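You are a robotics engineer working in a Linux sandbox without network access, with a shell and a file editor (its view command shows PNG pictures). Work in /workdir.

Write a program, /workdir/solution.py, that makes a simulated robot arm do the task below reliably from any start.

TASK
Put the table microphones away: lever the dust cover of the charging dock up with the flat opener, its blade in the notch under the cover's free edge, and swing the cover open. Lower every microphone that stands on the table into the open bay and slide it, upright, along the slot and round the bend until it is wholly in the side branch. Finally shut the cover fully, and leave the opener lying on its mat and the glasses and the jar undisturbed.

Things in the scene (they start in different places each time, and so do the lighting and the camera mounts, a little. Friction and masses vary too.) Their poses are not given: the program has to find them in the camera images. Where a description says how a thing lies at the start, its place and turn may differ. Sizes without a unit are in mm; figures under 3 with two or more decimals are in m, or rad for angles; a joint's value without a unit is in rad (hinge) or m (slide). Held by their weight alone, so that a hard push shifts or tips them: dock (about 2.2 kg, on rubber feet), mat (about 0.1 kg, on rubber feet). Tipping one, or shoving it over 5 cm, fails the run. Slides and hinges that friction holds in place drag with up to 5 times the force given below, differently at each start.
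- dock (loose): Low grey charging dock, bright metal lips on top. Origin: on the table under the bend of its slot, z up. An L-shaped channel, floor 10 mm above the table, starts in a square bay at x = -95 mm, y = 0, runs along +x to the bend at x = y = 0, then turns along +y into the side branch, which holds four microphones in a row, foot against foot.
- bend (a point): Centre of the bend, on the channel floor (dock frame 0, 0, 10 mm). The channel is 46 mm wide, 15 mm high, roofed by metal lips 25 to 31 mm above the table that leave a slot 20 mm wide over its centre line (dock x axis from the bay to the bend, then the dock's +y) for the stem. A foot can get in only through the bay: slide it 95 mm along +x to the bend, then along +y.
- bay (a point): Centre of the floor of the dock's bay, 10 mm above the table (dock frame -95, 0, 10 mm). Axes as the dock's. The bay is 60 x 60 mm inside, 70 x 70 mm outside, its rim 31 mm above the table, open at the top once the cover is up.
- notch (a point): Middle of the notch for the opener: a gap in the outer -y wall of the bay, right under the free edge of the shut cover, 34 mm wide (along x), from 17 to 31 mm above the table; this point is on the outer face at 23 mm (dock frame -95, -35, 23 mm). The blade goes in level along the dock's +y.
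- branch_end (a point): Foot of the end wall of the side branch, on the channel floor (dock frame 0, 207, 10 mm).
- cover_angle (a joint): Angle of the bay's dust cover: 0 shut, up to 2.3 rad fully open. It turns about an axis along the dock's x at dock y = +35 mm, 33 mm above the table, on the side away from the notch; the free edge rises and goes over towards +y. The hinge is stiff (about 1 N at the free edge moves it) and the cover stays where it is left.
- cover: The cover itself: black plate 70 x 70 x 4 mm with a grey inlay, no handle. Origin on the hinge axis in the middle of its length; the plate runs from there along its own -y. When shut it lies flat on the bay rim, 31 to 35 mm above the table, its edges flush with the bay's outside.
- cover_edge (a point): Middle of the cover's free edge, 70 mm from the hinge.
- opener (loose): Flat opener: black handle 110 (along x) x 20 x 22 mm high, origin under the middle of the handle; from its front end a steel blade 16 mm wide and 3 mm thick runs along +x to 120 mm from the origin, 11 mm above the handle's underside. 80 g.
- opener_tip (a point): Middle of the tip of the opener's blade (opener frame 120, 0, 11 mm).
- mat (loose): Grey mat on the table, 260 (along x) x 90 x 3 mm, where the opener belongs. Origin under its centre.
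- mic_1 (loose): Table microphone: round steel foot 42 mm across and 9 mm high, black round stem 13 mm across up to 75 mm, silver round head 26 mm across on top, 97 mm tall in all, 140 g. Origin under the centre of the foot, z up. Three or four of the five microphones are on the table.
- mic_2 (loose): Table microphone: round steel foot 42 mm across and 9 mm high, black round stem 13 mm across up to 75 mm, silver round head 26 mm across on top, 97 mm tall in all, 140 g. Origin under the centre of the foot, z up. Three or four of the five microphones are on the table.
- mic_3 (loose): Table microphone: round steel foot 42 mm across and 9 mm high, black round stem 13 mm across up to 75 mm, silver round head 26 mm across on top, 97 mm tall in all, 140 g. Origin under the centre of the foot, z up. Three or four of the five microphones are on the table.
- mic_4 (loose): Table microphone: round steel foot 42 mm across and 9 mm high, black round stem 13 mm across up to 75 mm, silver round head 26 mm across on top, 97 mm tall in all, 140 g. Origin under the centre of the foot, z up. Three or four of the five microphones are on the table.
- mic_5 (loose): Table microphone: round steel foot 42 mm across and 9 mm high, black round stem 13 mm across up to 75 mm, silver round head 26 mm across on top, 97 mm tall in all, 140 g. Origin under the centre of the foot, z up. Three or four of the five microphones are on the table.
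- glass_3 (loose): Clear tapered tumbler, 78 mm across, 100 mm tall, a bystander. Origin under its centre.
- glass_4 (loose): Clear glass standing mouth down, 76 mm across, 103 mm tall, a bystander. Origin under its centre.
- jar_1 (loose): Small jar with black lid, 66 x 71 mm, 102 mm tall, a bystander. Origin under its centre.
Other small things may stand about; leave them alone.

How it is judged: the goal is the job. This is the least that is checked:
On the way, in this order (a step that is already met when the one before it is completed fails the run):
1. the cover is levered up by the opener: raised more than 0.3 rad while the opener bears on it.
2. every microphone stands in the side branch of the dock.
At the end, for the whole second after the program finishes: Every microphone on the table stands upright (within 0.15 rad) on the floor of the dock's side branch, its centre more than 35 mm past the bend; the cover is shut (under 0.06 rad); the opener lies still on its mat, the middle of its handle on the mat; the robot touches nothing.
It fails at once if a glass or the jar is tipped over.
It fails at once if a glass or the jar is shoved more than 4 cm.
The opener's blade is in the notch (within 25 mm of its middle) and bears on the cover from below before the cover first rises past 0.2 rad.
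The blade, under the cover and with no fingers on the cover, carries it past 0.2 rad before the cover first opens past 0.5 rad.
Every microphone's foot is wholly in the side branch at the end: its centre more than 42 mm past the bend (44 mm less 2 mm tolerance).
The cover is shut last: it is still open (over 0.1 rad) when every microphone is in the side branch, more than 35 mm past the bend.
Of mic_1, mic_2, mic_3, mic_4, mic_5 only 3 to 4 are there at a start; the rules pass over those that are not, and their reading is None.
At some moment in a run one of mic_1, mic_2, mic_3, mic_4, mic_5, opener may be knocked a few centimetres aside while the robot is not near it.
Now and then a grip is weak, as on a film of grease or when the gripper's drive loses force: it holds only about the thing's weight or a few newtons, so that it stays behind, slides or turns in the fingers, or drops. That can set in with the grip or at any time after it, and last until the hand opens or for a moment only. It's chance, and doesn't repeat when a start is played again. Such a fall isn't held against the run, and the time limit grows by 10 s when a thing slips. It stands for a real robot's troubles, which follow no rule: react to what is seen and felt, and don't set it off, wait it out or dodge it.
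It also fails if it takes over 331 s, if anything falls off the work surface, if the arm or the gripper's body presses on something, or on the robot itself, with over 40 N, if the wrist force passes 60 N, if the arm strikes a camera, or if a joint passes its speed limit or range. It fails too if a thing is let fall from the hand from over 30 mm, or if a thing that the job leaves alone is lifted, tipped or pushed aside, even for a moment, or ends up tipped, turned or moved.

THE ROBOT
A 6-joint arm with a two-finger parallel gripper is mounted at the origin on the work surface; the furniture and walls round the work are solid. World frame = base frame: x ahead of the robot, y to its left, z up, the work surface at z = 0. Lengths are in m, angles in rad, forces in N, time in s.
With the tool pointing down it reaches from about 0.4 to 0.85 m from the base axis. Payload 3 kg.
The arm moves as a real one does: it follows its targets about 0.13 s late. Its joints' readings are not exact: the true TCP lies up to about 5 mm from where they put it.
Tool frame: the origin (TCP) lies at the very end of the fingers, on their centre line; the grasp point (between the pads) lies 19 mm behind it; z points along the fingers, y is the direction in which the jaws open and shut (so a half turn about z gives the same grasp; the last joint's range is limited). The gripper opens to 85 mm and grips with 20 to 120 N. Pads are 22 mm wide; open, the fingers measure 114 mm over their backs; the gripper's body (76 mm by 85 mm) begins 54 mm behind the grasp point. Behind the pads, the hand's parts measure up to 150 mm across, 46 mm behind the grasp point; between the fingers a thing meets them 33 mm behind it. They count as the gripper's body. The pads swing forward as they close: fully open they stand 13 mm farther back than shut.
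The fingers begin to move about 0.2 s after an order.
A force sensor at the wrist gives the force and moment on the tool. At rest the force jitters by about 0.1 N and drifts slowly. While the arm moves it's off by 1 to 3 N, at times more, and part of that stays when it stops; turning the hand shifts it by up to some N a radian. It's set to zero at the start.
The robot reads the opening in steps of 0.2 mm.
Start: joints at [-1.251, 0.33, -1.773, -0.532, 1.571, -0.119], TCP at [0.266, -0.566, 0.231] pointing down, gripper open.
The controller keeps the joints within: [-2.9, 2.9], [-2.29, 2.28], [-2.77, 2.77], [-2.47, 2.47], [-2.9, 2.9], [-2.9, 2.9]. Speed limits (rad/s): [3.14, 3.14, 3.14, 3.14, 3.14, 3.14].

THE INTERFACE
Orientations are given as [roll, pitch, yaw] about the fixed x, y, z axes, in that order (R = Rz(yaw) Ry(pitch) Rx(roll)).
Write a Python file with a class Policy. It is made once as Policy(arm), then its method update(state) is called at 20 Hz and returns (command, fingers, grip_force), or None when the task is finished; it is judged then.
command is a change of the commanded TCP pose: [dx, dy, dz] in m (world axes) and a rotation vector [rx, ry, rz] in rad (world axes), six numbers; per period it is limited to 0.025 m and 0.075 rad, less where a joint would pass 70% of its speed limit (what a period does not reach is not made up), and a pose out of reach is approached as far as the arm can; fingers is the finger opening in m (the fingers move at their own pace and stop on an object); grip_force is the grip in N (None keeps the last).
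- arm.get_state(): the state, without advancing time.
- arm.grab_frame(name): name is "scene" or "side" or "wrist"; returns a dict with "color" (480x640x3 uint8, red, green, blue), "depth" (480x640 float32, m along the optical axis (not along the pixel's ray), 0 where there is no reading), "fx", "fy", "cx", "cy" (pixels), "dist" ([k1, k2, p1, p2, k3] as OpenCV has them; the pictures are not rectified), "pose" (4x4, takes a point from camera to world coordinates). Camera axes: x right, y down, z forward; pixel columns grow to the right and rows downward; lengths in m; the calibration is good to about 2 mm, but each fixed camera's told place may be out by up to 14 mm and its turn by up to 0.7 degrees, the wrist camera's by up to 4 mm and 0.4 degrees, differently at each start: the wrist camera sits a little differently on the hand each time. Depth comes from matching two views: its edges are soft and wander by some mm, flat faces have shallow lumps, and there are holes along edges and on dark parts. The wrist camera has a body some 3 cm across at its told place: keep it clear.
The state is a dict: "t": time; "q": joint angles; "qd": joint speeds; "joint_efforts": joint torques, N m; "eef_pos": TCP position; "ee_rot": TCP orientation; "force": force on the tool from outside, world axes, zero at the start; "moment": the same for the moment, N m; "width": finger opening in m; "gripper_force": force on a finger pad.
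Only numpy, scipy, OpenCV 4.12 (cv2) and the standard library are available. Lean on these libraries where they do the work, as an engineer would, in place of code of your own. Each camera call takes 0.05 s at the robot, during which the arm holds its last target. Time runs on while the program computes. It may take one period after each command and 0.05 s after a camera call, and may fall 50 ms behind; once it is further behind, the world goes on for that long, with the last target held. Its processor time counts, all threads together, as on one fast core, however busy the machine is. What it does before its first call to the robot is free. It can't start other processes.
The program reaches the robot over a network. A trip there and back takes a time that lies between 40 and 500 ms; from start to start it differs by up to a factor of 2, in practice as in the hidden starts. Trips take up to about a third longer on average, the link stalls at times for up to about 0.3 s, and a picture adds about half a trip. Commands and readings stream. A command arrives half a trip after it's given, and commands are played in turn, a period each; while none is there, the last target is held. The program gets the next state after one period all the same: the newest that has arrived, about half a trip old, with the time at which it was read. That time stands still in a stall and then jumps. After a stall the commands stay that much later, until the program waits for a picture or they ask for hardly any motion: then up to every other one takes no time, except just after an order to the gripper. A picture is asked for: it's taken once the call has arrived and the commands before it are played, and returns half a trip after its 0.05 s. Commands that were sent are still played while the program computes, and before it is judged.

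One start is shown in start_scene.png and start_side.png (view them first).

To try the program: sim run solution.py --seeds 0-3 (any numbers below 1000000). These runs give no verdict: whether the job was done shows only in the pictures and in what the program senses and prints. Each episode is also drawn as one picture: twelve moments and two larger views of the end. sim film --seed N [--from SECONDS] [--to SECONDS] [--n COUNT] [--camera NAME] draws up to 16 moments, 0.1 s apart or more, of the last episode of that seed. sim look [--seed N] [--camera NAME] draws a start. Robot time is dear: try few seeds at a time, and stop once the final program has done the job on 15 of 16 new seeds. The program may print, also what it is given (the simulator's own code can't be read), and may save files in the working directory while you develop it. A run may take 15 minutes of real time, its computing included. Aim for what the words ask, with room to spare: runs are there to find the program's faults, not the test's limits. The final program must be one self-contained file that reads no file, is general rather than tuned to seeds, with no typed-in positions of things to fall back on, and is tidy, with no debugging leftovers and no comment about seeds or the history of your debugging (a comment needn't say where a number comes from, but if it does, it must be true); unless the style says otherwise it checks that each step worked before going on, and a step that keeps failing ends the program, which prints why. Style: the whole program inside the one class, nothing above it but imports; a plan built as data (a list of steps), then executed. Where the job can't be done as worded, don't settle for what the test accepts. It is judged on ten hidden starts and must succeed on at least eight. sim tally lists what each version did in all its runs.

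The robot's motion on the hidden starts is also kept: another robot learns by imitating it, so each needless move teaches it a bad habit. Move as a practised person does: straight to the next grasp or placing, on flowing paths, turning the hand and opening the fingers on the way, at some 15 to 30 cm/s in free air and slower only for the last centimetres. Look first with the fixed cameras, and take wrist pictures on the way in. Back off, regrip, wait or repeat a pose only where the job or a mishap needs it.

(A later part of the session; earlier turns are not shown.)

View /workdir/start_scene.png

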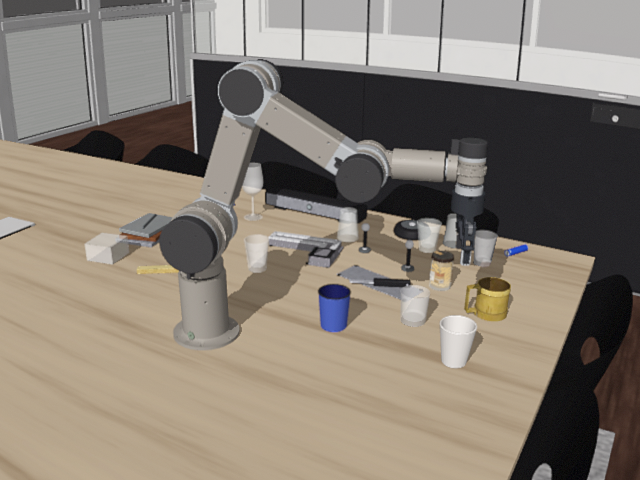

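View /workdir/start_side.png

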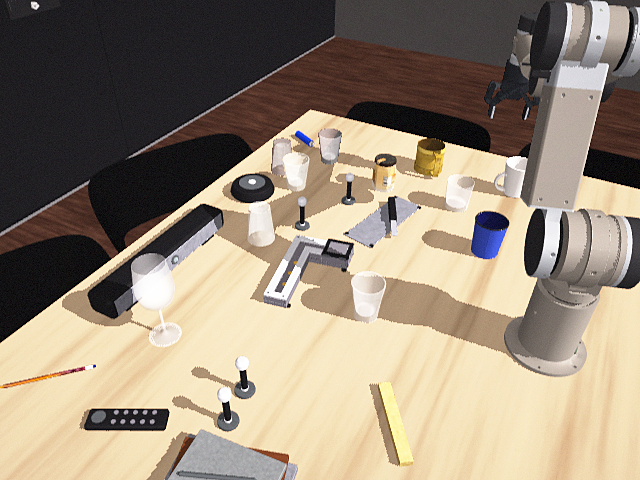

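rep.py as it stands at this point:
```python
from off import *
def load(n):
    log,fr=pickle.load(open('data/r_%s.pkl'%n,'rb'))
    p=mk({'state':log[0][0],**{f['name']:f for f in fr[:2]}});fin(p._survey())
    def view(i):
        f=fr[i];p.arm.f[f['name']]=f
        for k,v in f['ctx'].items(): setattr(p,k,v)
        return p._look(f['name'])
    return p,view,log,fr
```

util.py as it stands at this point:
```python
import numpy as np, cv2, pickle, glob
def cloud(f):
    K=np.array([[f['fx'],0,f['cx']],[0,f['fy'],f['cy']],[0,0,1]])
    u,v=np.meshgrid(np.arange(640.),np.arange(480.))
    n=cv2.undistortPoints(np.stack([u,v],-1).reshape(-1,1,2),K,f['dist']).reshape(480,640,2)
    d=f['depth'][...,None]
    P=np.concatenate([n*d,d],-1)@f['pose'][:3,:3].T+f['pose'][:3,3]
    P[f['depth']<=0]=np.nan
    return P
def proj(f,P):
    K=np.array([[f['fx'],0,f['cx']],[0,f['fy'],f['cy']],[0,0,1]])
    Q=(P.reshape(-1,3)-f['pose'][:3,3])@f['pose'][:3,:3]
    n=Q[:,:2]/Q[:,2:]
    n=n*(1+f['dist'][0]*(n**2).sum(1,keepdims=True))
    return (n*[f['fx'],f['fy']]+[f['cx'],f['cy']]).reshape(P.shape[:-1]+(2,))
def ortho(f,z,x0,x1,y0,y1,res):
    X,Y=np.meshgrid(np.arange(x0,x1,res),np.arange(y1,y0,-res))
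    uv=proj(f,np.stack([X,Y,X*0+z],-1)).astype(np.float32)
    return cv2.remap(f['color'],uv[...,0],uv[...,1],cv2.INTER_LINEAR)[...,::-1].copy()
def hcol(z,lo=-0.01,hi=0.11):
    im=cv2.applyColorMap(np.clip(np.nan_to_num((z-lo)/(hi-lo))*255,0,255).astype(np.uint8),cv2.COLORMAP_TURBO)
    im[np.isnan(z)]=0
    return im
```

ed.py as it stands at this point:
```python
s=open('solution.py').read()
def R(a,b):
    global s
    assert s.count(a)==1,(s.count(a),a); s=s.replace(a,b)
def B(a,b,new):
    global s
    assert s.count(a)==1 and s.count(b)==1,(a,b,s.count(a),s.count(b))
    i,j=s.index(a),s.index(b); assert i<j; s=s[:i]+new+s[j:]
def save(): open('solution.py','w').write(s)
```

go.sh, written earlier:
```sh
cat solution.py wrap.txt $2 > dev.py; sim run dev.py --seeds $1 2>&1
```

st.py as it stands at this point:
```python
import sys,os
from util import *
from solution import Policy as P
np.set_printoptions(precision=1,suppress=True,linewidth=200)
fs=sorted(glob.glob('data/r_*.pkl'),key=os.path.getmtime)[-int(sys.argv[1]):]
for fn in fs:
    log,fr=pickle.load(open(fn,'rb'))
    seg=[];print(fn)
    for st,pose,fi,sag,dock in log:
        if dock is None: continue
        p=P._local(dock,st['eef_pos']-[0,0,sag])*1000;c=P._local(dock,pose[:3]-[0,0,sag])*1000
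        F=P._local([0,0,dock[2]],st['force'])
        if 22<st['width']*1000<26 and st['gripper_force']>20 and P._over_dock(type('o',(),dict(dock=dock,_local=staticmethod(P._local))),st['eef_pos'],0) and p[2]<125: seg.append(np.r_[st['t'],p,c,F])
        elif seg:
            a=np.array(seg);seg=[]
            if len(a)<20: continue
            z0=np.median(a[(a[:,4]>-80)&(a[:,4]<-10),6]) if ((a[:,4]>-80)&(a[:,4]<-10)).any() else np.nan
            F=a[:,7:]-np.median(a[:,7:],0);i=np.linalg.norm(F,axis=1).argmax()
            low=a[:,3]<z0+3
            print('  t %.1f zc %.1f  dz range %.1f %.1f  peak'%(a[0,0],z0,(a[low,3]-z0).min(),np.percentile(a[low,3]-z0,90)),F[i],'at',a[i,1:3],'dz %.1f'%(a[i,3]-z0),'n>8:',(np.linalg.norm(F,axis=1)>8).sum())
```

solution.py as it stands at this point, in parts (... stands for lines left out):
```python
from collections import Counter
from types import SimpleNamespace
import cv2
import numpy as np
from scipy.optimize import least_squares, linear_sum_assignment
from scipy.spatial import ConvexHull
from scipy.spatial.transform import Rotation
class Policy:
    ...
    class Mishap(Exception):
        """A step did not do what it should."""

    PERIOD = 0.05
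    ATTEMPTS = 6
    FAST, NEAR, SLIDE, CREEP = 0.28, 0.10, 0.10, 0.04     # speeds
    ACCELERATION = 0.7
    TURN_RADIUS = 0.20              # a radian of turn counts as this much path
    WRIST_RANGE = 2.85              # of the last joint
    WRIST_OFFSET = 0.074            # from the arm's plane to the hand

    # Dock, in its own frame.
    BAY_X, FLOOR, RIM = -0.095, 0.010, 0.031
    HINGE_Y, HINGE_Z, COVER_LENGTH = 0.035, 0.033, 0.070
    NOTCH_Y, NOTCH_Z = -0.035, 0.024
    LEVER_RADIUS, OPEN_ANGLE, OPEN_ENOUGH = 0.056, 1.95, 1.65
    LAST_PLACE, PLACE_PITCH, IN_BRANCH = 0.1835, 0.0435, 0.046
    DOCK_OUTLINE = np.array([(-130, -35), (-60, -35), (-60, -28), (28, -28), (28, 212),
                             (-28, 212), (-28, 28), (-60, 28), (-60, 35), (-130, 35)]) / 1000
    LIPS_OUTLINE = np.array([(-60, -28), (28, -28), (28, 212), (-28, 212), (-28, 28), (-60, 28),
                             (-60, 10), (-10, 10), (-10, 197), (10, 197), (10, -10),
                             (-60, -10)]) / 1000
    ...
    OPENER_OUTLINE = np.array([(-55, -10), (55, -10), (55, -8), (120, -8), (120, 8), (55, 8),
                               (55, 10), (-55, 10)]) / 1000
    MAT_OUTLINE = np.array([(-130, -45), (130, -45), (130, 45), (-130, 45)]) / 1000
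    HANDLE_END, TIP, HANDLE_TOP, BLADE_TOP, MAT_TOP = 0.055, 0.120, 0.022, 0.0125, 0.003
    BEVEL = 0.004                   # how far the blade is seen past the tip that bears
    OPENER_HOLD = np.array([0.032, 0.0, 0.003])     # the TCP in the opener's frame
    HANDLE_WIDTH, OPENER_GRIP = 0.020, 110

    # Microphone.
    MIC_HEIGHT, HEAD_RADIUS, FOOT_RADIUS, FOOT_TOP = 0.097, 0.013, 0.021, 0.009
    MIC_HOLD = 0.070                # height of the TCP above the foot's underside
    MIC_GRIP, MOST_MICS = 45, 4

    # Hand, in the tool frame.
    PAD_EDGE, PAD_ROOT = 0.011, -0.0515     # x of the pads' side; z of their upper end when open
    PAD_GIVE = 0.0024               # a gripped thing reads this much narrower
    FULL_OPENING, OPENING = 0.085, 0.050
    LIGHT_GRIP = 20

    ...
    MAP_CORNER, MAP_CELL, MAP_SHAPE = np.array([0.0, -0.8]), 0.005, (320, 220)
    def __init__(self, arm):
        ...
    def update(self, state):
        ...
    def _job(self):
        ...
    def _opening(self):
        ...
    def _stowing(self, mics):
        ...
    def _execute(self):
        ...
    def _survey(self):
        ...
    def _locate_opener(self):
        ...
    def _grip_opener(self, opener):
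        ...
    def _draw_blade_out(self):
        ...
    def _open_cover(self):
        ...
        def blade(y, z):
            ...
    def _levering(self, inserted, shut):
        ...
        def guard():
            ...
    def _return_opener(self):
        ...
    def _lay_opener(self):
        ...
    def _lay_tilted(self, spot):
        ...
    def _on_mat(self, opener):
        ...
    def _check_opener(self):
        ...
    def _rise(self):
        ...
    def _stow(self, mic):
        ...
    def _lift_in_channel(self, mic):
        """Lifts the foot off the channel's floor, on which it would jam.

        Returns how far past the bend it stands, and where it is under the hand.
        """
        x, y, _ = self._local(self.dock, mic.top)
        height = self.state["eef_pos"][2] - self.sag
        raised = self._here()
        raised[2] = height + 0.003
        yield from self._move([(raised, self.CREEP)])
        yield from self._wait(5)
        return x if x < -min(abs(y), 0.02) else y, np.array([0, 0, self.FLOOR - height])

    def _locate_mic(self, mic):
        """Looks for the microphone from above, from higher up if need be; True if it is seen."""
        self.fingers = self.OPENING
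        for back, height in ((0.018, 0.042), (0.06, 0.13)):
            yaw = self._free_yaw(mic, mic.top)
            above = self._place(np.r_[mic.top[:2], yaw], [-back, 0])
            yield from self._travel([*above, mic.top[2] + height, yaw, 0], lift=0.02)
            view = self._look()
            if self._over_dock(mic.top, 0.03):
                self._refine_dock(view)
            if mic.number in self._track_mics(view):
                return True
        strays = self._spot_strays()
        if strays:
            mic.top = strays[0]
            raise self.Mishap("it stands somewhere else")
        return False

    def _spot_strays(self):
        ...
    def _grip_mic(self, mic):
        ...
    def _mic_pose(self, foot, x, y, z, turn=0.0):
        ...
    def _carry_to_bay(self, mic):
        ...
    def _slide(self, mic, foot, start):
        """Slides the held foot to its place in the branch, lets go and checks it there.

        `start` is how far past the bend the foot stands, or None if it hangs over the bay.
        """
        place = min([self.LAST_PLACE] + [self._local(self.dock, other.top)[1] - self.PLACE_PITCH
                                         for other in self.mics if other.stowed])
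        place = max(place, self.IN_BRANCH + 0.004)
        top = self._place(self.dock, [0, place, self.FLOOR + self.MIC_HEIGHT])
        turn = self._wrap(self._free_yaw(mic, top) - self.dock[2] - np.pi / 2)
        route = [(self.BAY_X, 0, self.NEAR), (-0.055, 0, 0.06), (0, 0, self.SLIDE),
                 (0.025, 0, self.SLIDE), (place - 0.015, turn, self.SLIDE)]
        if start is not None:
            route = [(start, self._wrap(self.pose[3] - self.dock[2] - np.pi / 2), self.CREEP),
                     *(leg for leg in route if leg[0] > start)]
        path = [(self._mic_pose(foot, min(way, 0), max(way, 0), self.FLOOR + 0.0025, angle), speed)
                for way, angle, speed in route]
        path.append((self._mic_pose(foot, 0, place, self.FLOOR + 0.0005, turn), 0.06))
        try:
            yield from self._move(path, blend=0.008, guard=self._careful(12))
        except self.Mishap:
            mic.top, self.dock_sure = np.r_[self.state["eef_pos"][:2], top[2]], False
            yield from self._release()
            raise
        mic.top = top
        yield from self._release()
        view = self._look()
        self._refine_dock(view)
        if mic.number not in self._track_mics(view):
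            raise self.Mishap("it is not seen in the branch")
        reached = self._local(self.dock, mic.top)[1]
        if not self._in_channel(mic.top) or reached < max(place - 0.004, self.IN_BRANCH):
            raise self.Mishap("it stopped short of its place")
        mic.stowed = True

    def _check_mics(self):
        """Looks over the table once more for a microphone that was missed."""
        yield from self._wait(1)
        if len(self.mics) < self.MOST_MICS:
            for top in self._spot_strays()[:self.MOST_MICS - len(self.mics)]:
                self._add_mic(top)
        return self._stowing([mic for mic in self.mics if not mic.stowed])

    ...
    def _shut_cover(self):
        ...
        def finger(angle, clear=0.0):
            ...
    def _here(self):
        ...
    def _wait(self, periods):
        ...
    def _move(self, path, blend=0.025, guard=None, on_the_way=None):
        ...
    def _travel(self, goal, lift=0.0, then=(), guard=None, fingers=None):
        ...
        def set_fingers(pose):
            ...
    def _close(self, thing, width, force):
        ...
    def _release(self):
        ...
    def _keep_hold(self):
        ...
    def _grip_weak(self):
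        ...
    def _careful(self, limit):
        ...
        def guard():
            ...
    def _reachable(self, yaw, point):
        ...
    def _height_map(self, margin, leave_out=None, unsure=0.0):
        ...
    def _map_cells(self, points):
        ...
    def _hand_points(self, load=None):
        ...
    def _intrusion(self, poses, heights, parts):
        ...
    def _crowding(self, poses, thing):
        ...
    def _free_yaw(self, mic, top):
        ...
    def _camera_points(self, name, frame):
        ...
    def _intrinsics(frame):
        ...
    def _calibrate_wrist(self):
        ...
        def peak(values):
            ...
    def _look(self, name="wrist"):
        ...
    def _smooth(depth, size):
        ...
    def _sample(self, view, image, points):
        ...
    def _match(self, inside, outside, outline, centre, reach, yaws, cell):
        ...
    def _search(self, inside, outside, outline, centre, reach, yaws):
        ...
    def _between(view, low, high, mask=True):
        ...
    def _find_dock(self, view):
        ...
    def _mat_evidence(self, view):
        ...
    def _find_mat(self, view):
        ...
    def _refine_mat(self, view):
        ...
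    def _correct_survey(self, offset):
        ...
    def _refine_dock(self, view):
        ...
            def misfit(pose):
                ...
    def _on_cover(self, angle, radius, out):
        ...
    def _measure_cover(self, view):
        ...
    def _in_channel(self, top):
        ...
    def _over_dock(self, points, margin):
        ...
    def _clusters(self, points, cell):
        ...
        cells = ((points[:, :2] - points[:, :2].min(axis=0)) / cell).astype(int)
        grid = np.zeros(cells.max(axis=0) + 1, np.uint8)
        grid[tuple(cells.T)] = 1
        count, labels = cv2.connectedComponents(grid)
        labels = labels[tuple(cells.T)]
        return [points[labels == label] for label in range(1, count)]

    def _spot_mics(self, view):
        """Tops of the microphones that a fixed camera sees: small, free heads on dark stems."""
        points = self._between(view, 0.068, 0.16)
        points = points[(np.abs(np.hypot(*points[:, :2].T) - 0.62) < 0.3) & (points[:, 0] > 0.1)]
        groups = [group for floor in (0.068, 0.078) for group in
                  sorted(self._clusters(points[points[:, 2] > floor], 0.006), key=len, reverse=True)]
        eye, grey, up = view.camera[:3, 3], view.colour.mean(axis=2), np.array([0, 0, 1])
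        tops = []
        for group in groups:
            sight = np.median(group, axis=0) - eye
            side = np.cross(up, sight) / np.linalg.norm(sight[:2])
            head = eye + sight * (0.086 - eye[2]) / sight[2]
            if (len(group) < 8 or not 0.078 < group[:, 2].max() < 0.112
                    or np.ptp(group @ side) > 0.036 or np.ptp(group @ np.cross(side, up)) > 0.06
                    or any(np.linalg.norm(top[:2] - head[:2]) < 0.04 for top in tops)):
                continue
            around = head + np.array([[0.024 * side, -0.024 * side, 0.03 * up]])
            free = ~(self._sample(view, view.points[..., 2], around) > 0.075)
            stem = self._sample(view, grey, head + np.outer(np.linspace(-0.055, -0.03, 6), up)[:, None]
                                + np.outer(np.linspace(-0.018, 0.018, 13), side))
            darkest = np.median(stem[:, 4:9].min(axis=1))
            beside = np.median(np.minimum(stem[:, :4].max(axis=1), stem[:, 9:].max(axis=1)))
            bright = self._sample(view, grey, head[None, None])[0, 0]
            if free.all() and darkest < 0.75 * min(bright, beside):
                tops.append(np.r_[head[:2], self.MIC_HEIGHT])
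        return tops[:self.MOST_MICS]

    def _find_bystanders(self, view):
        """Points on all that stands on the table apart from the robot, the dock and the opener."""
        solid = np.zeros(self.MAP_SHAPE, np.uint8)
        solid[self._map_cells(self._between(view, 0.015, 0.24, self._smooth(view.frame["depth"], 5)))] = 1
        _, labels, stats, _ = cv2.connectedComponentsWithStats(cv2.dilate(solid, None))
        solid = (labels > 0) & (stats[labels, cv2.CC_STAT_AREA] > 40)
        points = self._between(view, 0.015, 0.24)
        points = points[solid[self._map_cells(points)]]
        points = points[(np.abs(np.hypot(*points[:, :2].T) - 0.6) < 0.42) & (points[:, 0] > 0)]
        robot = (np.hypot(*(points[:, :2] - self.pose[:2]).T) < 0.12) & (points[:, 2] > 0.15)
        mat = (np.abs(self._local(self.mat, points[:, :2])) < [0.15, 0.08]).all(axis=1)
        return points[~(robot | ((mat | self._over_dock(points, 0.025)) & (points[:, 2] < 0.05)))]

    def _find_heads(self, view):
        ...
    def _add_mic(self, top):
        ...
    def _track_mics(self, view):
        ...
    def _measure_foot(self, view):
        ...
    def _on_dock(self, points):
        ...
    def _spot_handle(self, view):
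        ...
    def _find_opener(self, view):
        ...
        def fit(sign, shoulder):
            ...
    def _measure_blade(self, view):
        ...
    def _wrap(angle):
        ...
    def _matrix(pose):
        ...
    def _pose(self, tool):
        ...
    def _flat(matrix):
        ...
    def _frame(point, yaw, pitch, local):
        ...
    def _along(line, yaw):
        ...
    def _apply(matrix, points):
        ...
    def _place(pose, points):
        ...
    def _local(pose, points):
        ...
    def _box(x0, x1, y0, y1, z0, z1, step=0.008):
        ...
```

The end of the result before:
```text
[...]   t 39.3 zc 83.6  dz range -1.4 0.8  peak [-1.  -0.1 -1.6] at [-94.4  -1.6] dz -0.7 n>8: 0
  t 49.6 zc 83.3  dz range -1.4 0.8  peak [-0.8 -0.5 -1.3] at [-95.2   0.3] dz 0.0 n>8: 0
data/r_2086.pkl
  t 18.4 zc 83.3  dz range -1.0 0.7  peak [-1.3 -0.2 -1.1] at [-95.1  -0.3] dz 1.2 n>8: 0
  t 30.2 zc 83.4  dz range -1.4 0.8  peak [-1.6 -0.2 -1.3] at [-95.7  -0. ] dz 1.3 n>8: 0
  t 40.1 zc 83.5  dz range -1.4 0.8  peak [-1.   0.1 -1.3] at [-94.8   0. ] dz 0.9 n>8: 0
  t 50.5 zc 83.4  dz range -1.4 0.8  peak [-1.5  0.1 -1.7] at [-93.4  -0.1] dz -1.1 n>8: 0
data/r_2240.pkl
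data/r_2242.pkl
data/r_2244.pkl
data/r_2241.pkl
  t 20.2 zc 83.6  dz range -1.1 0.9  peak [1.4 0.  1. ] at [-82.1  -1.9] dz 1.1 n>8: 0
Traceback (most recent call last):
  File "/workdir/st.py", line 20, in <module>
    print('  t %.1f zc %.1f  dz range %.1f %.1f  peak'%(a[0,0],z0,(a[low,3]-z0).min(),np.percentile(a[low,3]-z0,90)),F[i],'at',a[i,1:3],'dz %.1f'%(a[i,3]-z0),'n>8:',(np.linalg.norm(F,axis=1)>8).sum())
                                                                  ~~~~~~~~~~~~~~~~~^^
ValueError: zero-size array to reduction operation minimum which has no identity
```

```bash
cd /workdir && mv data/s0_x_3183.pkl data/s0_102.pkl; cat > t1.py <<'E'
from rep import *
d=pickle.load(open('data/s0_102.pkl','rb'));p=mk(d);fin(p._survey())
def draw(p,v,tops):
    im=v.frame['color'][...,::-1].copy()
    for t in tops:
        c=p._apply(np.linalg.inv(v.camera),t);u=cv2.projectPoints(c[None],np.zeros(3),np.zeros(3),p._intrinsics(v.frame),v.frame['dist'])[0].ravel()
        cv2.circle(im,tuple(int(a) for a in u),14,(0,0,255),1);print(t,np.hypot(*t[:2]))
    return im
v=p._look('side');a=draw(p,v,p._spot_mics(v))
p,view,log,fr=load(3051)
i=[k for k,f in enumerate(fr) if f['name']=='side'][1];v=view(i);b=draw(p,v,p._spot_mics(v))
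cv2.imwrite('a.png',cv2.resize(np.hstack([a,b]),None,fx=1.4,fy=1.4))
R=[]
for fn in sorted(glob.glob('data/s0_*')):
    p=mk(pickle.load(open(fn,'rb')));fin(p._survey());R+=[[*m.top[:2],np.hypot(*m.top[:2]),*p._local(p.dock,m.top[:2])] for m in p.mics]
R=np.array(R);print(R.min(0),R.max(0),np.sort(R[:,2]))
E
python3 t1.py
```

View /workdir/a.png

```text
[0.4245 0.3395 0.097 ] 0.5435876496741402
[0.5277 0.4247 0.097 ] 0.6773670148021337
[ 0.665 -0.176  0.097] 0.6878810193481507
[ 0.2308 -0.3185  0.097 ] 0.3933959333897369
[0.6086 0.155  0.097 ] 0.6279840284685505
[0.6017 0.112  0.097 ] 0.6120226555174502
[ 0.383  -0.2992  0.4916 -0.2967 -0.366 ] [0.71   0.4724 0.7275 0.1639 0.4615] [0.4916 0.4946 0.4992 0.5101 0.515  0.5151 0.5295 0.5436 0.544  0.5547 0.5626 0.5627 0.5804 0.5853 0.5853 0.5873 0.5929 0.5976 0.6059 0.6073 0.6082 0.6109 0.6131 0.6145 0.6147 0.6161 0.6189 0.6191
 0.6216 0.6287 0.6305 0.6359 0.6388 0.648  0.6501 0.6539 0.6553 0.656  0.6564 0.6637 0.6638 0.6644 0.6685 0.6692 0.6697 0.6705 0.6708 0.6712 0.6732 0.6746 0.6774 0.6786 0.6796 0.6797 0.6802 0.6828
 0.6873 0.6879 0.6889 0.6893 0.6895 0.6906 0.6906 0.6913 0.6948 0.6974 0.6986 0.6997 0.6999 0.7002 0.7027 0.7028 0.7044 0.7074 0.7075 0.7122 0.7138 0.7155 0.7161 0.7188 0.7203 0.7205 0.7207 0.7275]
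```

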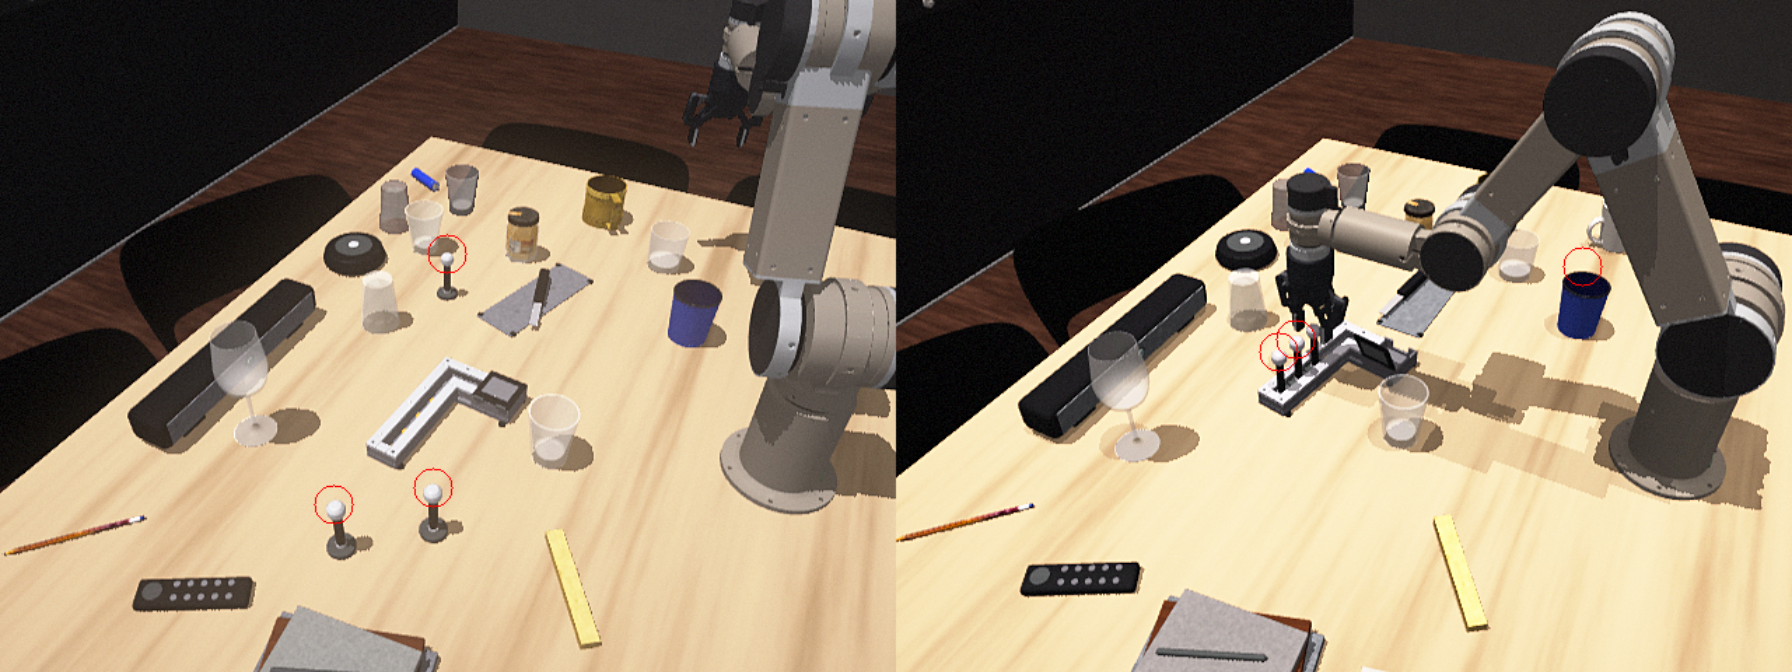

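```bash
cd /workdir && cat > t2.py <<'E'
from rep import *
import os,hashlib
out=[]
def cands(p,view,tag):
    points = p._between(view, 0.068, 0.16)
    points = points[(np.abs(np.hypot(*points[:, :2].T) - 0.62) < 0.3) & (points[:, 0] > 0.1)]
    groups = [group for floor in (0.068, 0.078) for group in sorted(p._clusters(points[points[:, 2] > floor], 0.006), key=len, reverse=True)]
    eye, grey, up = view.camera[:3, 3], view.colour.mean(axis=2), np.array([0, 0, 1])
    acc=p._spot_mics(view);seen=[]
    for group in groups:
        sight = np.median(group, axis=0) - eye
        side = np.cross(up, sight) / np.linalg.norm(sight[:2])
        head = eye + sight * (0.086 - eye[2]) / sight[2]
        if (len(group) < 8 or not 0.078 < group[:, 2].max() < 0.112 or np.ptp(group @ side) > 0.036 or np.ptp(group @ np.cross(side, up)) > 0.06 or any(np.linalg.norm(h-head)<.01 for h in seen)): continue
        if p._over_dock(head,.04): continue
        seen.append(head)
        g=head+np.outer(np.linspace(.03,-.12,76),up)[:,None]+np.outer(np.linspace(-.04,.04,41),side)
        out.append(dict(tag=tag,head=head,n=len(group),col=p._sample(view,view.colour,g),z=p._sample(view,view.points[...,2],g),acc=any(np.linalg.norm(a[:2]-head[:2])<1e-6 for a in acc)))
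for fn in sorted(glob.glob('data/s0_*')):
    p=mk(pickle.load(open(fn,'rb')));fin(p._survey());cands(p,p._look('side'),fn)
for fn in sorted(glob.glob('data/r_*')):
    try:
        log,fr=pickle.load(open(fn,'rb'))
    except Exception as e: continue
    p=mk({'state':log[0][0],**{f['name']:f for f in fr[:2]}})
    try: fin(p._survey())
    except Exception as e: continue
    for f in fr:
        if f['name']=='side': p.arm.f['side']=f;cands(p,p._look('side'),fn)
pickle.dump(out,open('cand.pkl','wb'));print(len(out),sum(o['acc'] for o in out))
E
python3 t2.py; cat > t3.py <<'E'
from util import *
out=pickle.load(open('cand.pkl','rb'))
out.sort(key=lambda o:not o['acc'])
ims=[np.nan_to_num(o['col'])[...,::-1].astype(np.uint8).copy() for o in out]
for im,o in zip(ims,out):
    im[:2]=(0,255,0) if o['acc'] else (0,0,255)
n=44;ims+=[ims[0]*0]*(-len(ims)%n)
cv2.imwrite('a.png',np.vstack([np.hstack(ims[i:i+n]) for i in range(0,len(ims),n)]))
E
python3 t3.py
```

View /workdir/a.png

```text
372 206
```

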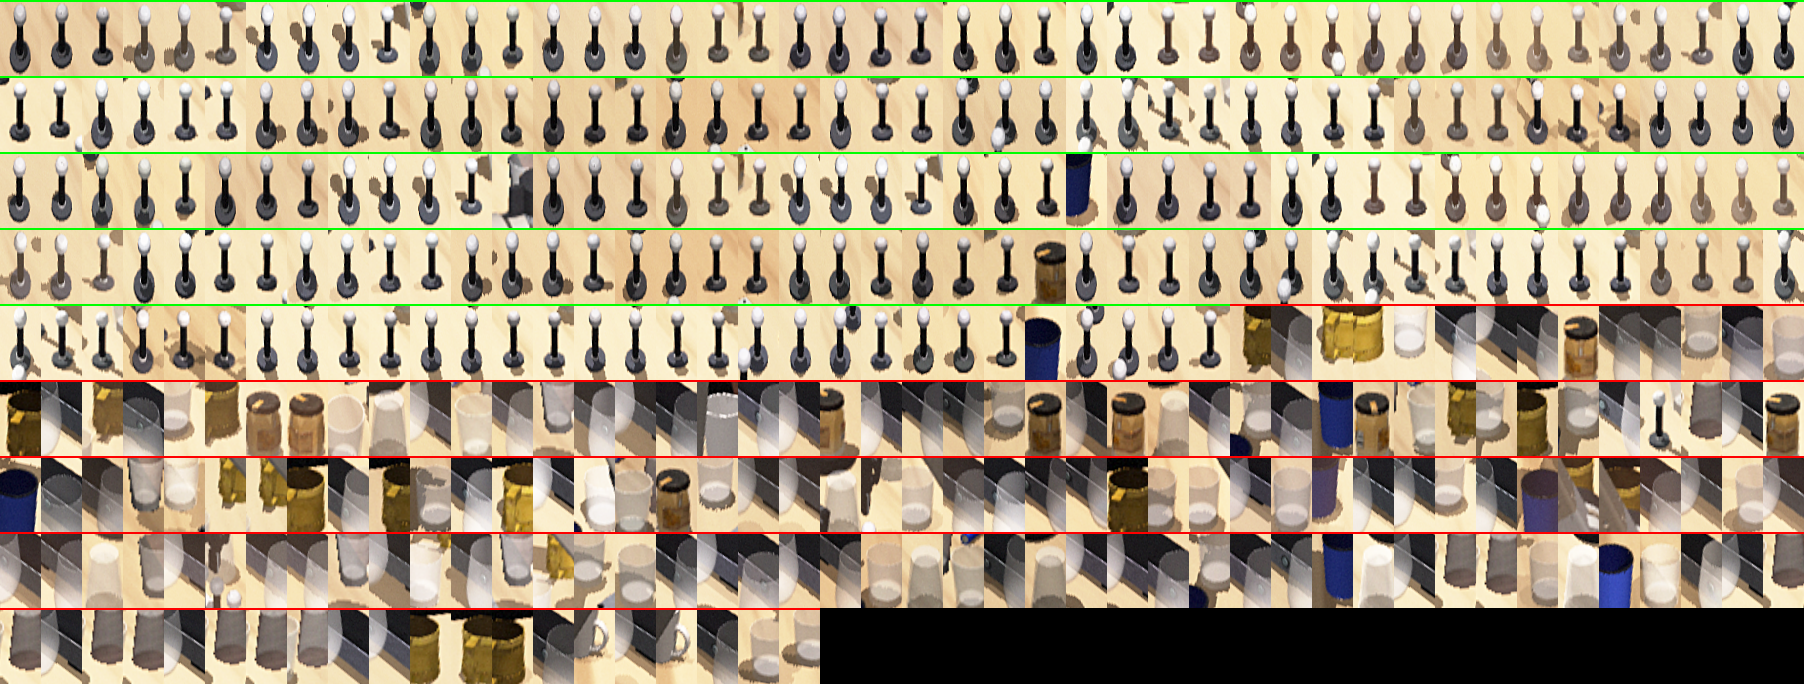

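```bash
cd /workdir && cat > t4.py <<'E'
from util import *
out=pickle.load(open('cand.pkl','rb'))
for o in out:
    g=np.nan_to_num(o['col']).mean(2).astype(np.float32)
    T=np.ones((30,21),np.float32);T[10:,7:14]=0      # rows: +.01..-.05
    r=cv2.matchTemplate(g[4:46,6:35],T,cv2.TM_CCOEFF_NORMED);o['s']=r.max();o['loc']=np.unravel_index(r.argmax(),r.shape)
out.sort(key=lambda o:-o['s'])
print([round(float(o['s']),2) for o in out[175:235]]);print(np.percentile([o['loc'] for o in out[:200]],[0,5,50,95,100],axis=0))
ims=[np.nan_to_num(o['col'])[...,::-1].astype(np.uint8).copy() for o in out[175:235]]
for im,o in zip(ims,out[175:235]):
    im[:2]=(0,255,0) if o['acc'] else (0,0,255);cv2.putText(im,'%d'%(o['s']*100),(0,72),0,.4,(0,0,255))
n=20
cv2.imwrite('a.png',cv2.resize(np.vstack([np.hstack(ims[i:i+n]) for i in range(0,len(ims),n)]),None,fx=2,fy=2))
E
python3 t4.py
```

View /workdir/a.png

```text
[0.87, 0.87, 0.86, 0.86, 0.86, 0.86, 0.86, 0.86, 0.86, 0.86, 0.85, 0.84, 0.84, 0.84, 0.83, 0.8, 0.8, 0.8, 0.8, 0.8, 0.8, 0.79, 0.79, 0.78, 0.78, 0.78, 0.77, 0.76, 0.69, 0.6, 0.6, 0.59, 0.57, 0.55, 0.55, 0.54, 0.51, 0.5, 0.49, 0.49, 0.48, 0.47, 0.45, 0.45, 0.45, 0.44, 0.44, 0.43, 0.43, 0.42, 0.42, 0.42, 0.41, 0.41, 0.41, 0.41, 0.41, 0.41, 0.41, 0.41]
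[[ 1.  2.]
 [ 3.  3.]
 [ 8.  4.]
 [11.  5.]
 [12.  7.]]
```

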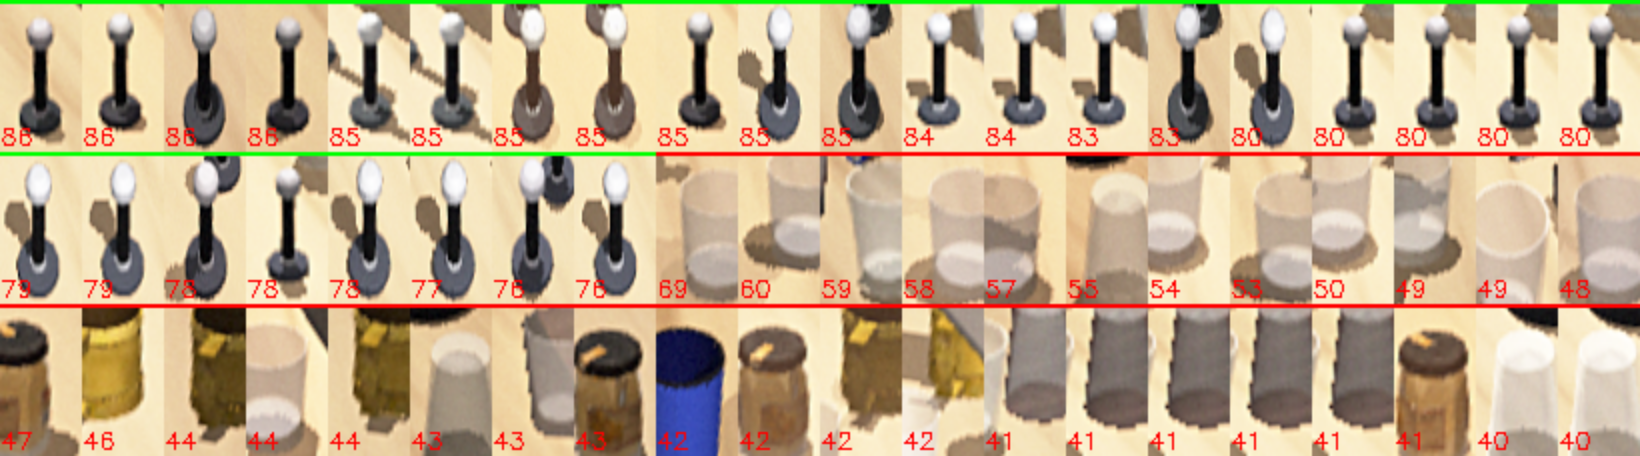

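```bash
cd /workdir && cp solution.py v12.py && cat > e.py <<'E'
from ed import *
B('''    def _spot_mics(self, view):''','''    def _find_bystanders''','''    def _spot_mics(self, view):
        """Tops of the microphones that a fixed camera sees: small heads on thin, dark stems."""
        points = self._between(view, 0.068, 0.16)
        radius = np.hypot(*points[:, :2].T)
        points = points[(radius > self.NEAREST) & (radius < self.FARTHEST) & (points[:, 0] > 0.1)]
        groups = [group for floor in (0.068, 0.078) for group in
                  sorted(self._clusters(points[points[:, 2] > floor], 0.006), key=len, reverse=True)]
        eye, grey, up = view.camera[:3, 3], view.colour.mean(axis=2), np.array([0, 0, 1])
        pattern = np.ones((30, 21), np.float32)     # head and stem, at 2 mm a pixel
        pattern[10:, 7:14] = 0
        tops = []
        for group in groups:
            sight = np.median(group, axis=0) - eye
            side = np.cross(up, sight) / np.linalg.norm(sight[:2])
            head = eye + sight * (0.086 - eye[2]) / sight[2]
            if (len(group) < 8 or not 0.078 < group[:, 2].max() < 0.112
                    or np.ptp(group @ side) > 0.036 or np.ptp(group @ np.cross(side, up)) > 0.06
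                    or any(np.linalg.norm(top[:2] - head[:2]) < 0.04 for top in tops)):
                continue
            window = (head + np.outer(np.linspace(0.022, -0.060, 42), up)[:, None]
                      + np.outer(np.linspace(-0.028, 0.028, 29), side))
            patch = np.nan_to_num(self._sample(view, grey, window))
            scores = cv2.matchTemplate(patch, pattern, cv2.TM_CCOEFF_NORMED)
            _, likeness, _, (left, upper) = cv2.minMaxLoc(scores)
            patch = patch[upper:upper + 30, left:left + 21]
            if likeness > 0.62 and patch[pattern == 0].mean() < 0.7 * patch[pattern == 1].mean():
                tops.append(np.r_[head[:2], self.MIC_HEIGHT])
        return tops[:self.MOST_MICS]

''')
R('''    WRIST_RANGE = 2.85 ''','''    NEAREST, FARTHEST = 0.38, 0.83  # reach of the hand from the base
    WRIST_RANGE = 2.85 ''')
R('''            above = self._place(np.r_[mic.top[:2], yaw], [-back, 0])
''','''            above = self._place(np.r_[mic.top[:2], yaw], [-back, 0])
            above *= min(1, (self.FARTHEST - height / 3) / np.linalg.norm(above))
''')
R("    MIC_GRIP, MOST_MICS = 45, 4\n","    HOVER = 0.0032                  # of the foot over the channel's floor, on which it would jam\n    MIC_GRIP, MOST_MICS = 35, 4\n")
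R('''"""Lifts the foot off the channel's floor, on which it would jam.
''','''"""Lifts the foot off the channel's floor.
''')
R("raised[2] = height + 0.003","raised[2] = height + self.HOVER")
R('''        path = [(self._mic_pose(foot, min(way, 0), max(way, 0), self.FLOOR + 0.0025, angle), speed)
                for way, angle, speed in route]
''','''        path = [(self._mic_pose(foot, min(way, 0), max(way, 0), level, angle), speed)
                for way, angle, speed in route]
''')
R('''        route = [(self.BAY_X, 0, self.NEAR)''','''        level = self.FLOOR + self.HOVER
        route = [(self.BAY_X, 0, self.NEAR)''')
R("guard=self._careful(12))","guard=self._sliding(path[0][0][2]))")
R('''    def _check_mics(self):''','''    def _sliding(self, height):
        """A guard that also stops a weak grip, but not before the hand is down at `height`."""
        careful = self._careful(12)

        def guard():
            careful()
            if not self.firm or (self._grip_weak() and self._here()[2] < height + 0.002):
                raise self.Mishap("the grip on it gave way")
        return guard

    def _check_mics(self):''')
save()
E
python3 e.py; cat > t5.py <<'E'
from rep import *
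import v12
bad=0;n=0
def cmp(p,v,tag):
    a=[t for t in p._spot_mics(v) if not p._over_dock(t,.04)];b=[t for t in v12.Policy._spot_mics(p,v) if not p._over_dock(t,.04)]
    if len(a)!=len(b): print(tag,len(a),len(b),[t[:2] for t in a],[t[:2] for t in b])
    return len(a)
for fn in sorted(glob.glob('data/s0_*')):
    p=mk(pickle.load(open(fn,'rb')));fin(p._survey());n+=cmp(p,p._look('side'),fn)
for fn in sorted(glob.glob('data/r_*')):
    log,fr=pickle.load(open(fn,'rb'))
    p=mk({'state':log[0][0],**{f['name']:f for f in fr[:2]}})
    try: fin(p._survey())
    except Exception as e: continue
    for f in fr:
        if f['name']=='side': p.arm.f['side']=f;n+=cmp(p,p._look('side'),fn+' %.1f'%f['t'])
print(n)
E
python3 t5.py
```

```text
data/s0_x_1220.pkl 4 3 [array([0.456 , 0.4715]), array([ 0.6953, -0.1881]), array([ 0.6213, -0.2279]), array([0.3604, 0.1317])] [array([0.456 , 0.4715]), array([ 0.6953, -0.1881]), array([ 0.6223, -0.231 ])]
data/r_1575.pkl 54.6 0 1 [] [array([ 0.7698, -0.4989])]
data/r_1836.pkl 42.7 0 1 [] [array([ 0.2291, -0.2482])]
data/r_2244.pkl 0.0 3 4 [array([0.4779, 0.3591]), array([ 0.6398, -0.1843]), array([ 0.5947, -0.2655])] [array([0.4779, 0.3591]), array([ 0.6398, -0.1843]), array([ 0.5947, -0.2655]), array([ 0.6276, -0.5092])]
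data/r_3051.pkl 43.6 0 1 [] [array([ 0.2308, -0.3185])]
203
```

```bash
cd /workdir && cat > t6.py <<'E'
from rep import *
d=pickle.load(open('data/s0_x_1220.pkl','rb'));p=mk(d);fin(p._survey())
v=p._look('side');im=v.frame['color'][...,::-1].copy()
for t in p._spot_mics(v):
    c=p._apply(np.linalg.inv(v.camera),t);u=cv2.projectPoints(c[None],np.zeros(3),np.zeros(3),p._intrinsics(v.frame),v.frame['dist'])[0].ravel()
    cv2.circle(im,tuple(int(a) for a in u),14,(0,0,255),1)
cv2.imwrite('a.png',cv2.resize(im,None,fx=2,fy=2))
E
python3 t6.py
```

View /workdir/a.png

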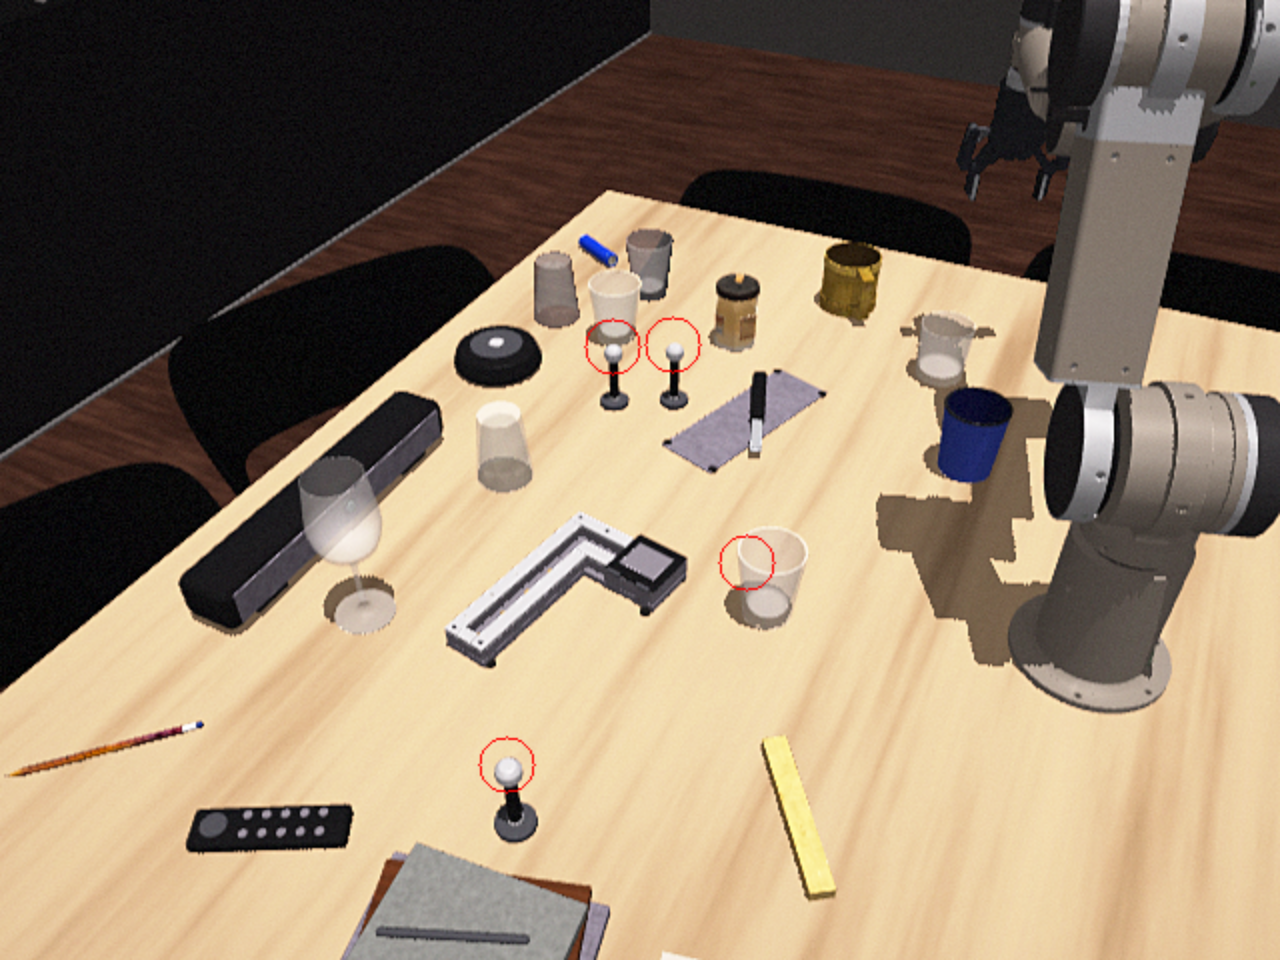

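```bash
cd /workdir && cat > e.py <<'E'
from ed import *
R('''        radius = np.hypot(*points[:, :2].T)
        points = points[(radius > self.NEAREST) & (radius < self.FARTHEST) & (points[:, 0] > 0.1)]
''','''        points = points[(np.hypot(*points[:, :2].T) < 1) & (points[:, 0] > 0.1)]
''')
R('''            if (len(group) < 8 or not 0.078 < group[:, 2].max() < 0.112
''','''            if (len(group) < 8 or not 0.078 < group[:, 2].max() < 0.112
                    or not self.NEAREST < np.hypot(*head[:2]) < self.FARTHEST
''')
save()
E
python3 e.py; python3 t5.py; cat > t4.py <<'E'
from util import *
out=pickle.load(open('cand.pkl','rb'));A=[]
for o in out:
    g=np.nan_to_num(o['col']).mean(2).astype(np.float32)[4:46,6:35]
    T=np.ones((30,21),np.float32);T[10:,7:14]=0
    _,s,_,(l,u)=cv2.minMaxLoc(cv2.matchTemplate(g,T,cv2.TM_CCOEFF_NORMED));q=g[u:u+30,l:l+21]
    A.append([s,q[T==0].mean()/q[T==1].mean()])
A=np.array(A);r=A[:,0]>.72
print(np.sort(A[r,1])[-8:]);B=A[~r];print(B[B[:,0]>.5].round(2))
E
python3 t4.py
```

```text
data/r_1575.pkl 54.6 0 1 [] [array([ 0.7698, -0.4989])]
data/r_1836.pkl 42.7 0 1 [] [array([ 0.2291, -0.2482])]
data/r_2244.pkl 0.0 3 4 [array([0.4779, 0.3591]), array([ 0.6398, -0.1843]), array([ 0.5947, -0.2655])] [array([0.4779, 0.3591]), array([ 0.6398, -0.1843]), array([ 0.5947, -0.2655]), array([ 0.6276, -0.5092])]
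data/r_3051.pkl 43.6 0 1 [] [array([ 0.2308, -0.3185])]
202
[0.41811579 0.42410102 0.4379321  0.44046181 0.50258249 0.50445509
 0.53669411 0.53868788]
[[0.55 0.88]
 [0.55 0.85]
 [0.6  0.88]
 [0.57 0.84]
 [0.51 0.89]
 [0.59 0.9 ]
 [0.69 0.86]
 [0.54 0.88]
 [0.6  0.86]]
```

```bash
cd /workdir && bash go.sh 102,107,108,109; sed -i 's/            low=a\[:,3\]<z0+3/            if np.isnan(z0): continue\n            low=a[:,3]<z0+3/' st.py; python3 st.py 4
```

```text
seed 102: ran (50.59 s, 0.15 s of it while the program computed)
  peaks (forces smoothed over 0.04 s; joint_speed as a share of its limit): {'wrist_N': 9.7, 'joint_speed': 0.33}
  printed:
       handle [-0.0292 -0.0083]
      0.0 s  done: survey the table
       dock d [-1.3  4.2 28. ]
       hold [-0.0319  0.      0.0032] 0.003 True
       cover True 1.946
       hold [-0.034  0.     0.004] -0.007 True
     10.3 s  done: lever the cover open
     12.6 s  done: lay the opener on its mat
       mic 1 moved [0.0286 0.03   0.    ]
     24.4 s  done: stow microphone 1
     34.7 s  done: stow microphone 3
     44.2 s  done: stow microphone 2
     44.5 s  done: look for microphones left over
       row [[1.0, 182.0, 107.0], [-0.0, 98.0, 107.0], [-0.0, 139.0, 107.0]]
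       cover True 0.009
     48.8 s  done: shut the cover
       handle [-0.0254  0.0017]
     49.0 s  done: look whether the opener is still on its mat
    The job is done.
    /workdir/data/r_3400.pkl
seed 107: ran (60.28 s, 0.14 s of it while the program computed)
  peaks (forces smoothed over 0.04 s; joint_speed as a share of its limit): {'wrist_N': 12.97, 'joint_speed': 0.34}
  printed:
       handle [-0.0505  0.0063]
      0.0 s  done: survey the table
       dock d [ -2.9 -12.9  -7.5]
       hold [-0.0333  0.      0.0022] 0.001 True
       cover True 1.948
       hold [-0.0359  0.      0.0023] -0.001 True
     10.7 s  done: lever the cover open
     12.6 s  done: lay the opener on its mat
     22.4 s  done: stow microphone 4
     32.2 s  done: stow microphone 3
       foot [-0.0005 -0.0011 -0.0742]
     43.0 s  done: stow microphone 2
       foot [-0.0022 -0.0005 -0.0715]
     53.5 s  done: stow microphone 1
     53.9 s  done: look for microphones left over
       row [[1.0, 57.0, 107.0], [2.0, 98.0, 108.0], [0.0, 140.0, 108.0], [1.0, 182.0, 108.0]]
       cover True 0.007
     58.0 s  done: shut the cover
       handle [-0.0262 -0.0029]
     58.3 s  done: look whether the opener is still on its mat
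    The job is done.
    /workdir/data/r_3405.pkl
seed 108: ran (59.98 s, 0.09 s of it while the program computed)
  peaks (forces smoothed over 0.04 s; joint_speed as a share of its limit): {'wrist_N': 15.27, 'joint_speed': 0.35}
  printed:
       handle [-0.0449 -0.0009]
      0.0 s  done: survey the table
       dock d [-11.8   7.7 -14.2]
       hold [-0.0334  0.      0.0029] -0.005 True
       cover True 1.951
       hold [-0.036   0.      0.0031] -0.007 True
     10.9 s  done: lever the cover open
     13.2 s  done: lay the opener on its mat
     23.0 s  done: stow microphone 4
       foot [-0.0003 -0.0006 -0.0737]
     33.4 s  done: stow microphone 2
     43.2 s  done: stow microphone 3
     53.1 s  done: stow microphone 1
     53.5 s  done: look for microphones left over
       row [[-1.0, 53.0, 107.0], [1.0, 138.0, 107.0], [0.0, 95.0, 107.0], [0.0, 181.0, 107.0]]
       cover True 0.006
     57.7 s  done: shut the cover
       handle None
       handle [-0.0359 -0.0005]
     58.0 s  done: look whether the opener is still on its mat
    The job is done.
    /workdir/data/r_3404.pkl
seed 109: ran (64.04 s, 0.17 s of it while the program computed)
  peaks (forces smoothed over 0.04 s; joint_speed as a share of its limit): {'wrist_N': 10.26, 'joint_speed': 0.41}
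  printed:
       handle [-0.0401  0.006 ]
      0.0 s  done: survey the table
       dock d [  1.4  -8.3 -22. ]
       hold [-0.0329  0.      0.003 ] -0.006 True
       cover True 1.936
       hold [-0.0351  0.      0.0032] -0.008 True
     10.1 s  done: lever the cover open
     12.2 s  done: lay the opener on its mat
     22.0 s  done: stow microphone 3
     27.7 s  could not stow microphone 4: it slipped out of the fingers
     37.5 s  done: stow microphone 4
     47.6 s  done: stow microphone 2
     57.5 s  done: stow microphone 1
     57.8 s  done: look for microphones left over
       row [[-1.0, 55.0, 107.0], [0.0, 97.0, 107.0], [1.0, 181.0, 107.0], [0.0, 139.0, 108.0]]
       cover True 0.006
     62.2 s  done: shut the cover
       handle [-0.0232 -0.0012]
     62.4 s  done: look whether the opener is still on its mat
    The job is done.
    /workdir/data/r_3401.pkl
seed 102 drawn, picture: /workdir/pics/film_74_102.png
seed 107 drawn, picture: /workdir/pics/film_74_107.png
seed 108 drawn, picture: /workdir/pics/film_74_108.png
seed 109 drawn, picture: /workdir/pics/film_74_109.png
4 run
data/r_3400.pkl
  t 20.3 zc 84.2  dz range -2.1 0.8  peak [-1.1 -0.1 -1.5] at [-94.5  -0.7] dz -0.2 n>8: 0
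  t 31.1 zc 83.9  dz range -2.1 0.9  peak [-1.3 -0.3 -1.3] at [-94.3  -0.2] dz -0.2 n>8: 0
  t 41.1 zc 84.4  dz range -2.0 1.0  peak [-1.   0.  -1.4] at [-94.3  -0.5] dz -0.1 n>8: 0
data/r_3404.pkl
  t 19.0 zc 83.8  dz range -2.2 0.7  peak [-1.4 -0.1 -1.1] at [-94.7   0.1] dz 0.2 n>8: 0
  t 29.8 zc 86.9  dz range -2.1 0.8  peak [-1.   0.  -1.3] at [-95.5   0.2] dz 0.9 n>8: 0
  t 40.0 zc 84.2  dz range -2.1 0.8  peak [-0.8  0.  -0.7] at [-94.3  -0.4] dz -0.2 n>8: 0
  t 50.4 zc 84.1  dz range -2.4 0.8  peak [-1.5 -0.3 -1.7] at [-94.9  -0.2] dz 0.1 n>8: 0
data/r_3405.pkl
  t 18.3 zc 83.9  dz range -2.1 1.2  peak [  1.7  -1.9 -10. ] at [  0.3 140. ] dz 3.5 n>8: 1
  t 28.6 zc 84.1  dz range -2.2 1.1  peak [-0.9  0.1 -1.6] at [-93.7  -1.5] dz -0.9 n>8: 0
  t 39.8 zc 87.4  dz range -2.0 0.8  peak [-1.   0.6 -0.8] at [-96.1  -0.7] dz 0.6 n>8: 0
  t 50.8 zc 84.7  dz range -1.7 0.8  peak [-0.7  0.1 -1.2] at [-95.2  -0.3] dz -0.5 n>8: 0
data/r_3401.pkl
  t 17.9 zc 84.3  dz range -2.1 0.7  peak [-1.  -0.1 -1.1] at [-92.2  -0.3] dz -0.9 n>8: 0
  t 33.9 zc 83.8  dz range -2.1 0.8  peak [-1.3  0.6 -0.6] at [-94.7  -0.1] dz 0.7 n>8: 0
  t 44.5 zc 84.3  dz range -2.2 0.8  peak [-1.2 -0.4 -1.1] at [-91.7  -0.5] dz -0.8 n>8: 0
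  t 54.8 zc 84.0  dz range -2.5 0.9  peak [-0.3 -0.5  3.2] at [-0.2 55.3] dz -2.5 n>8: 0
```

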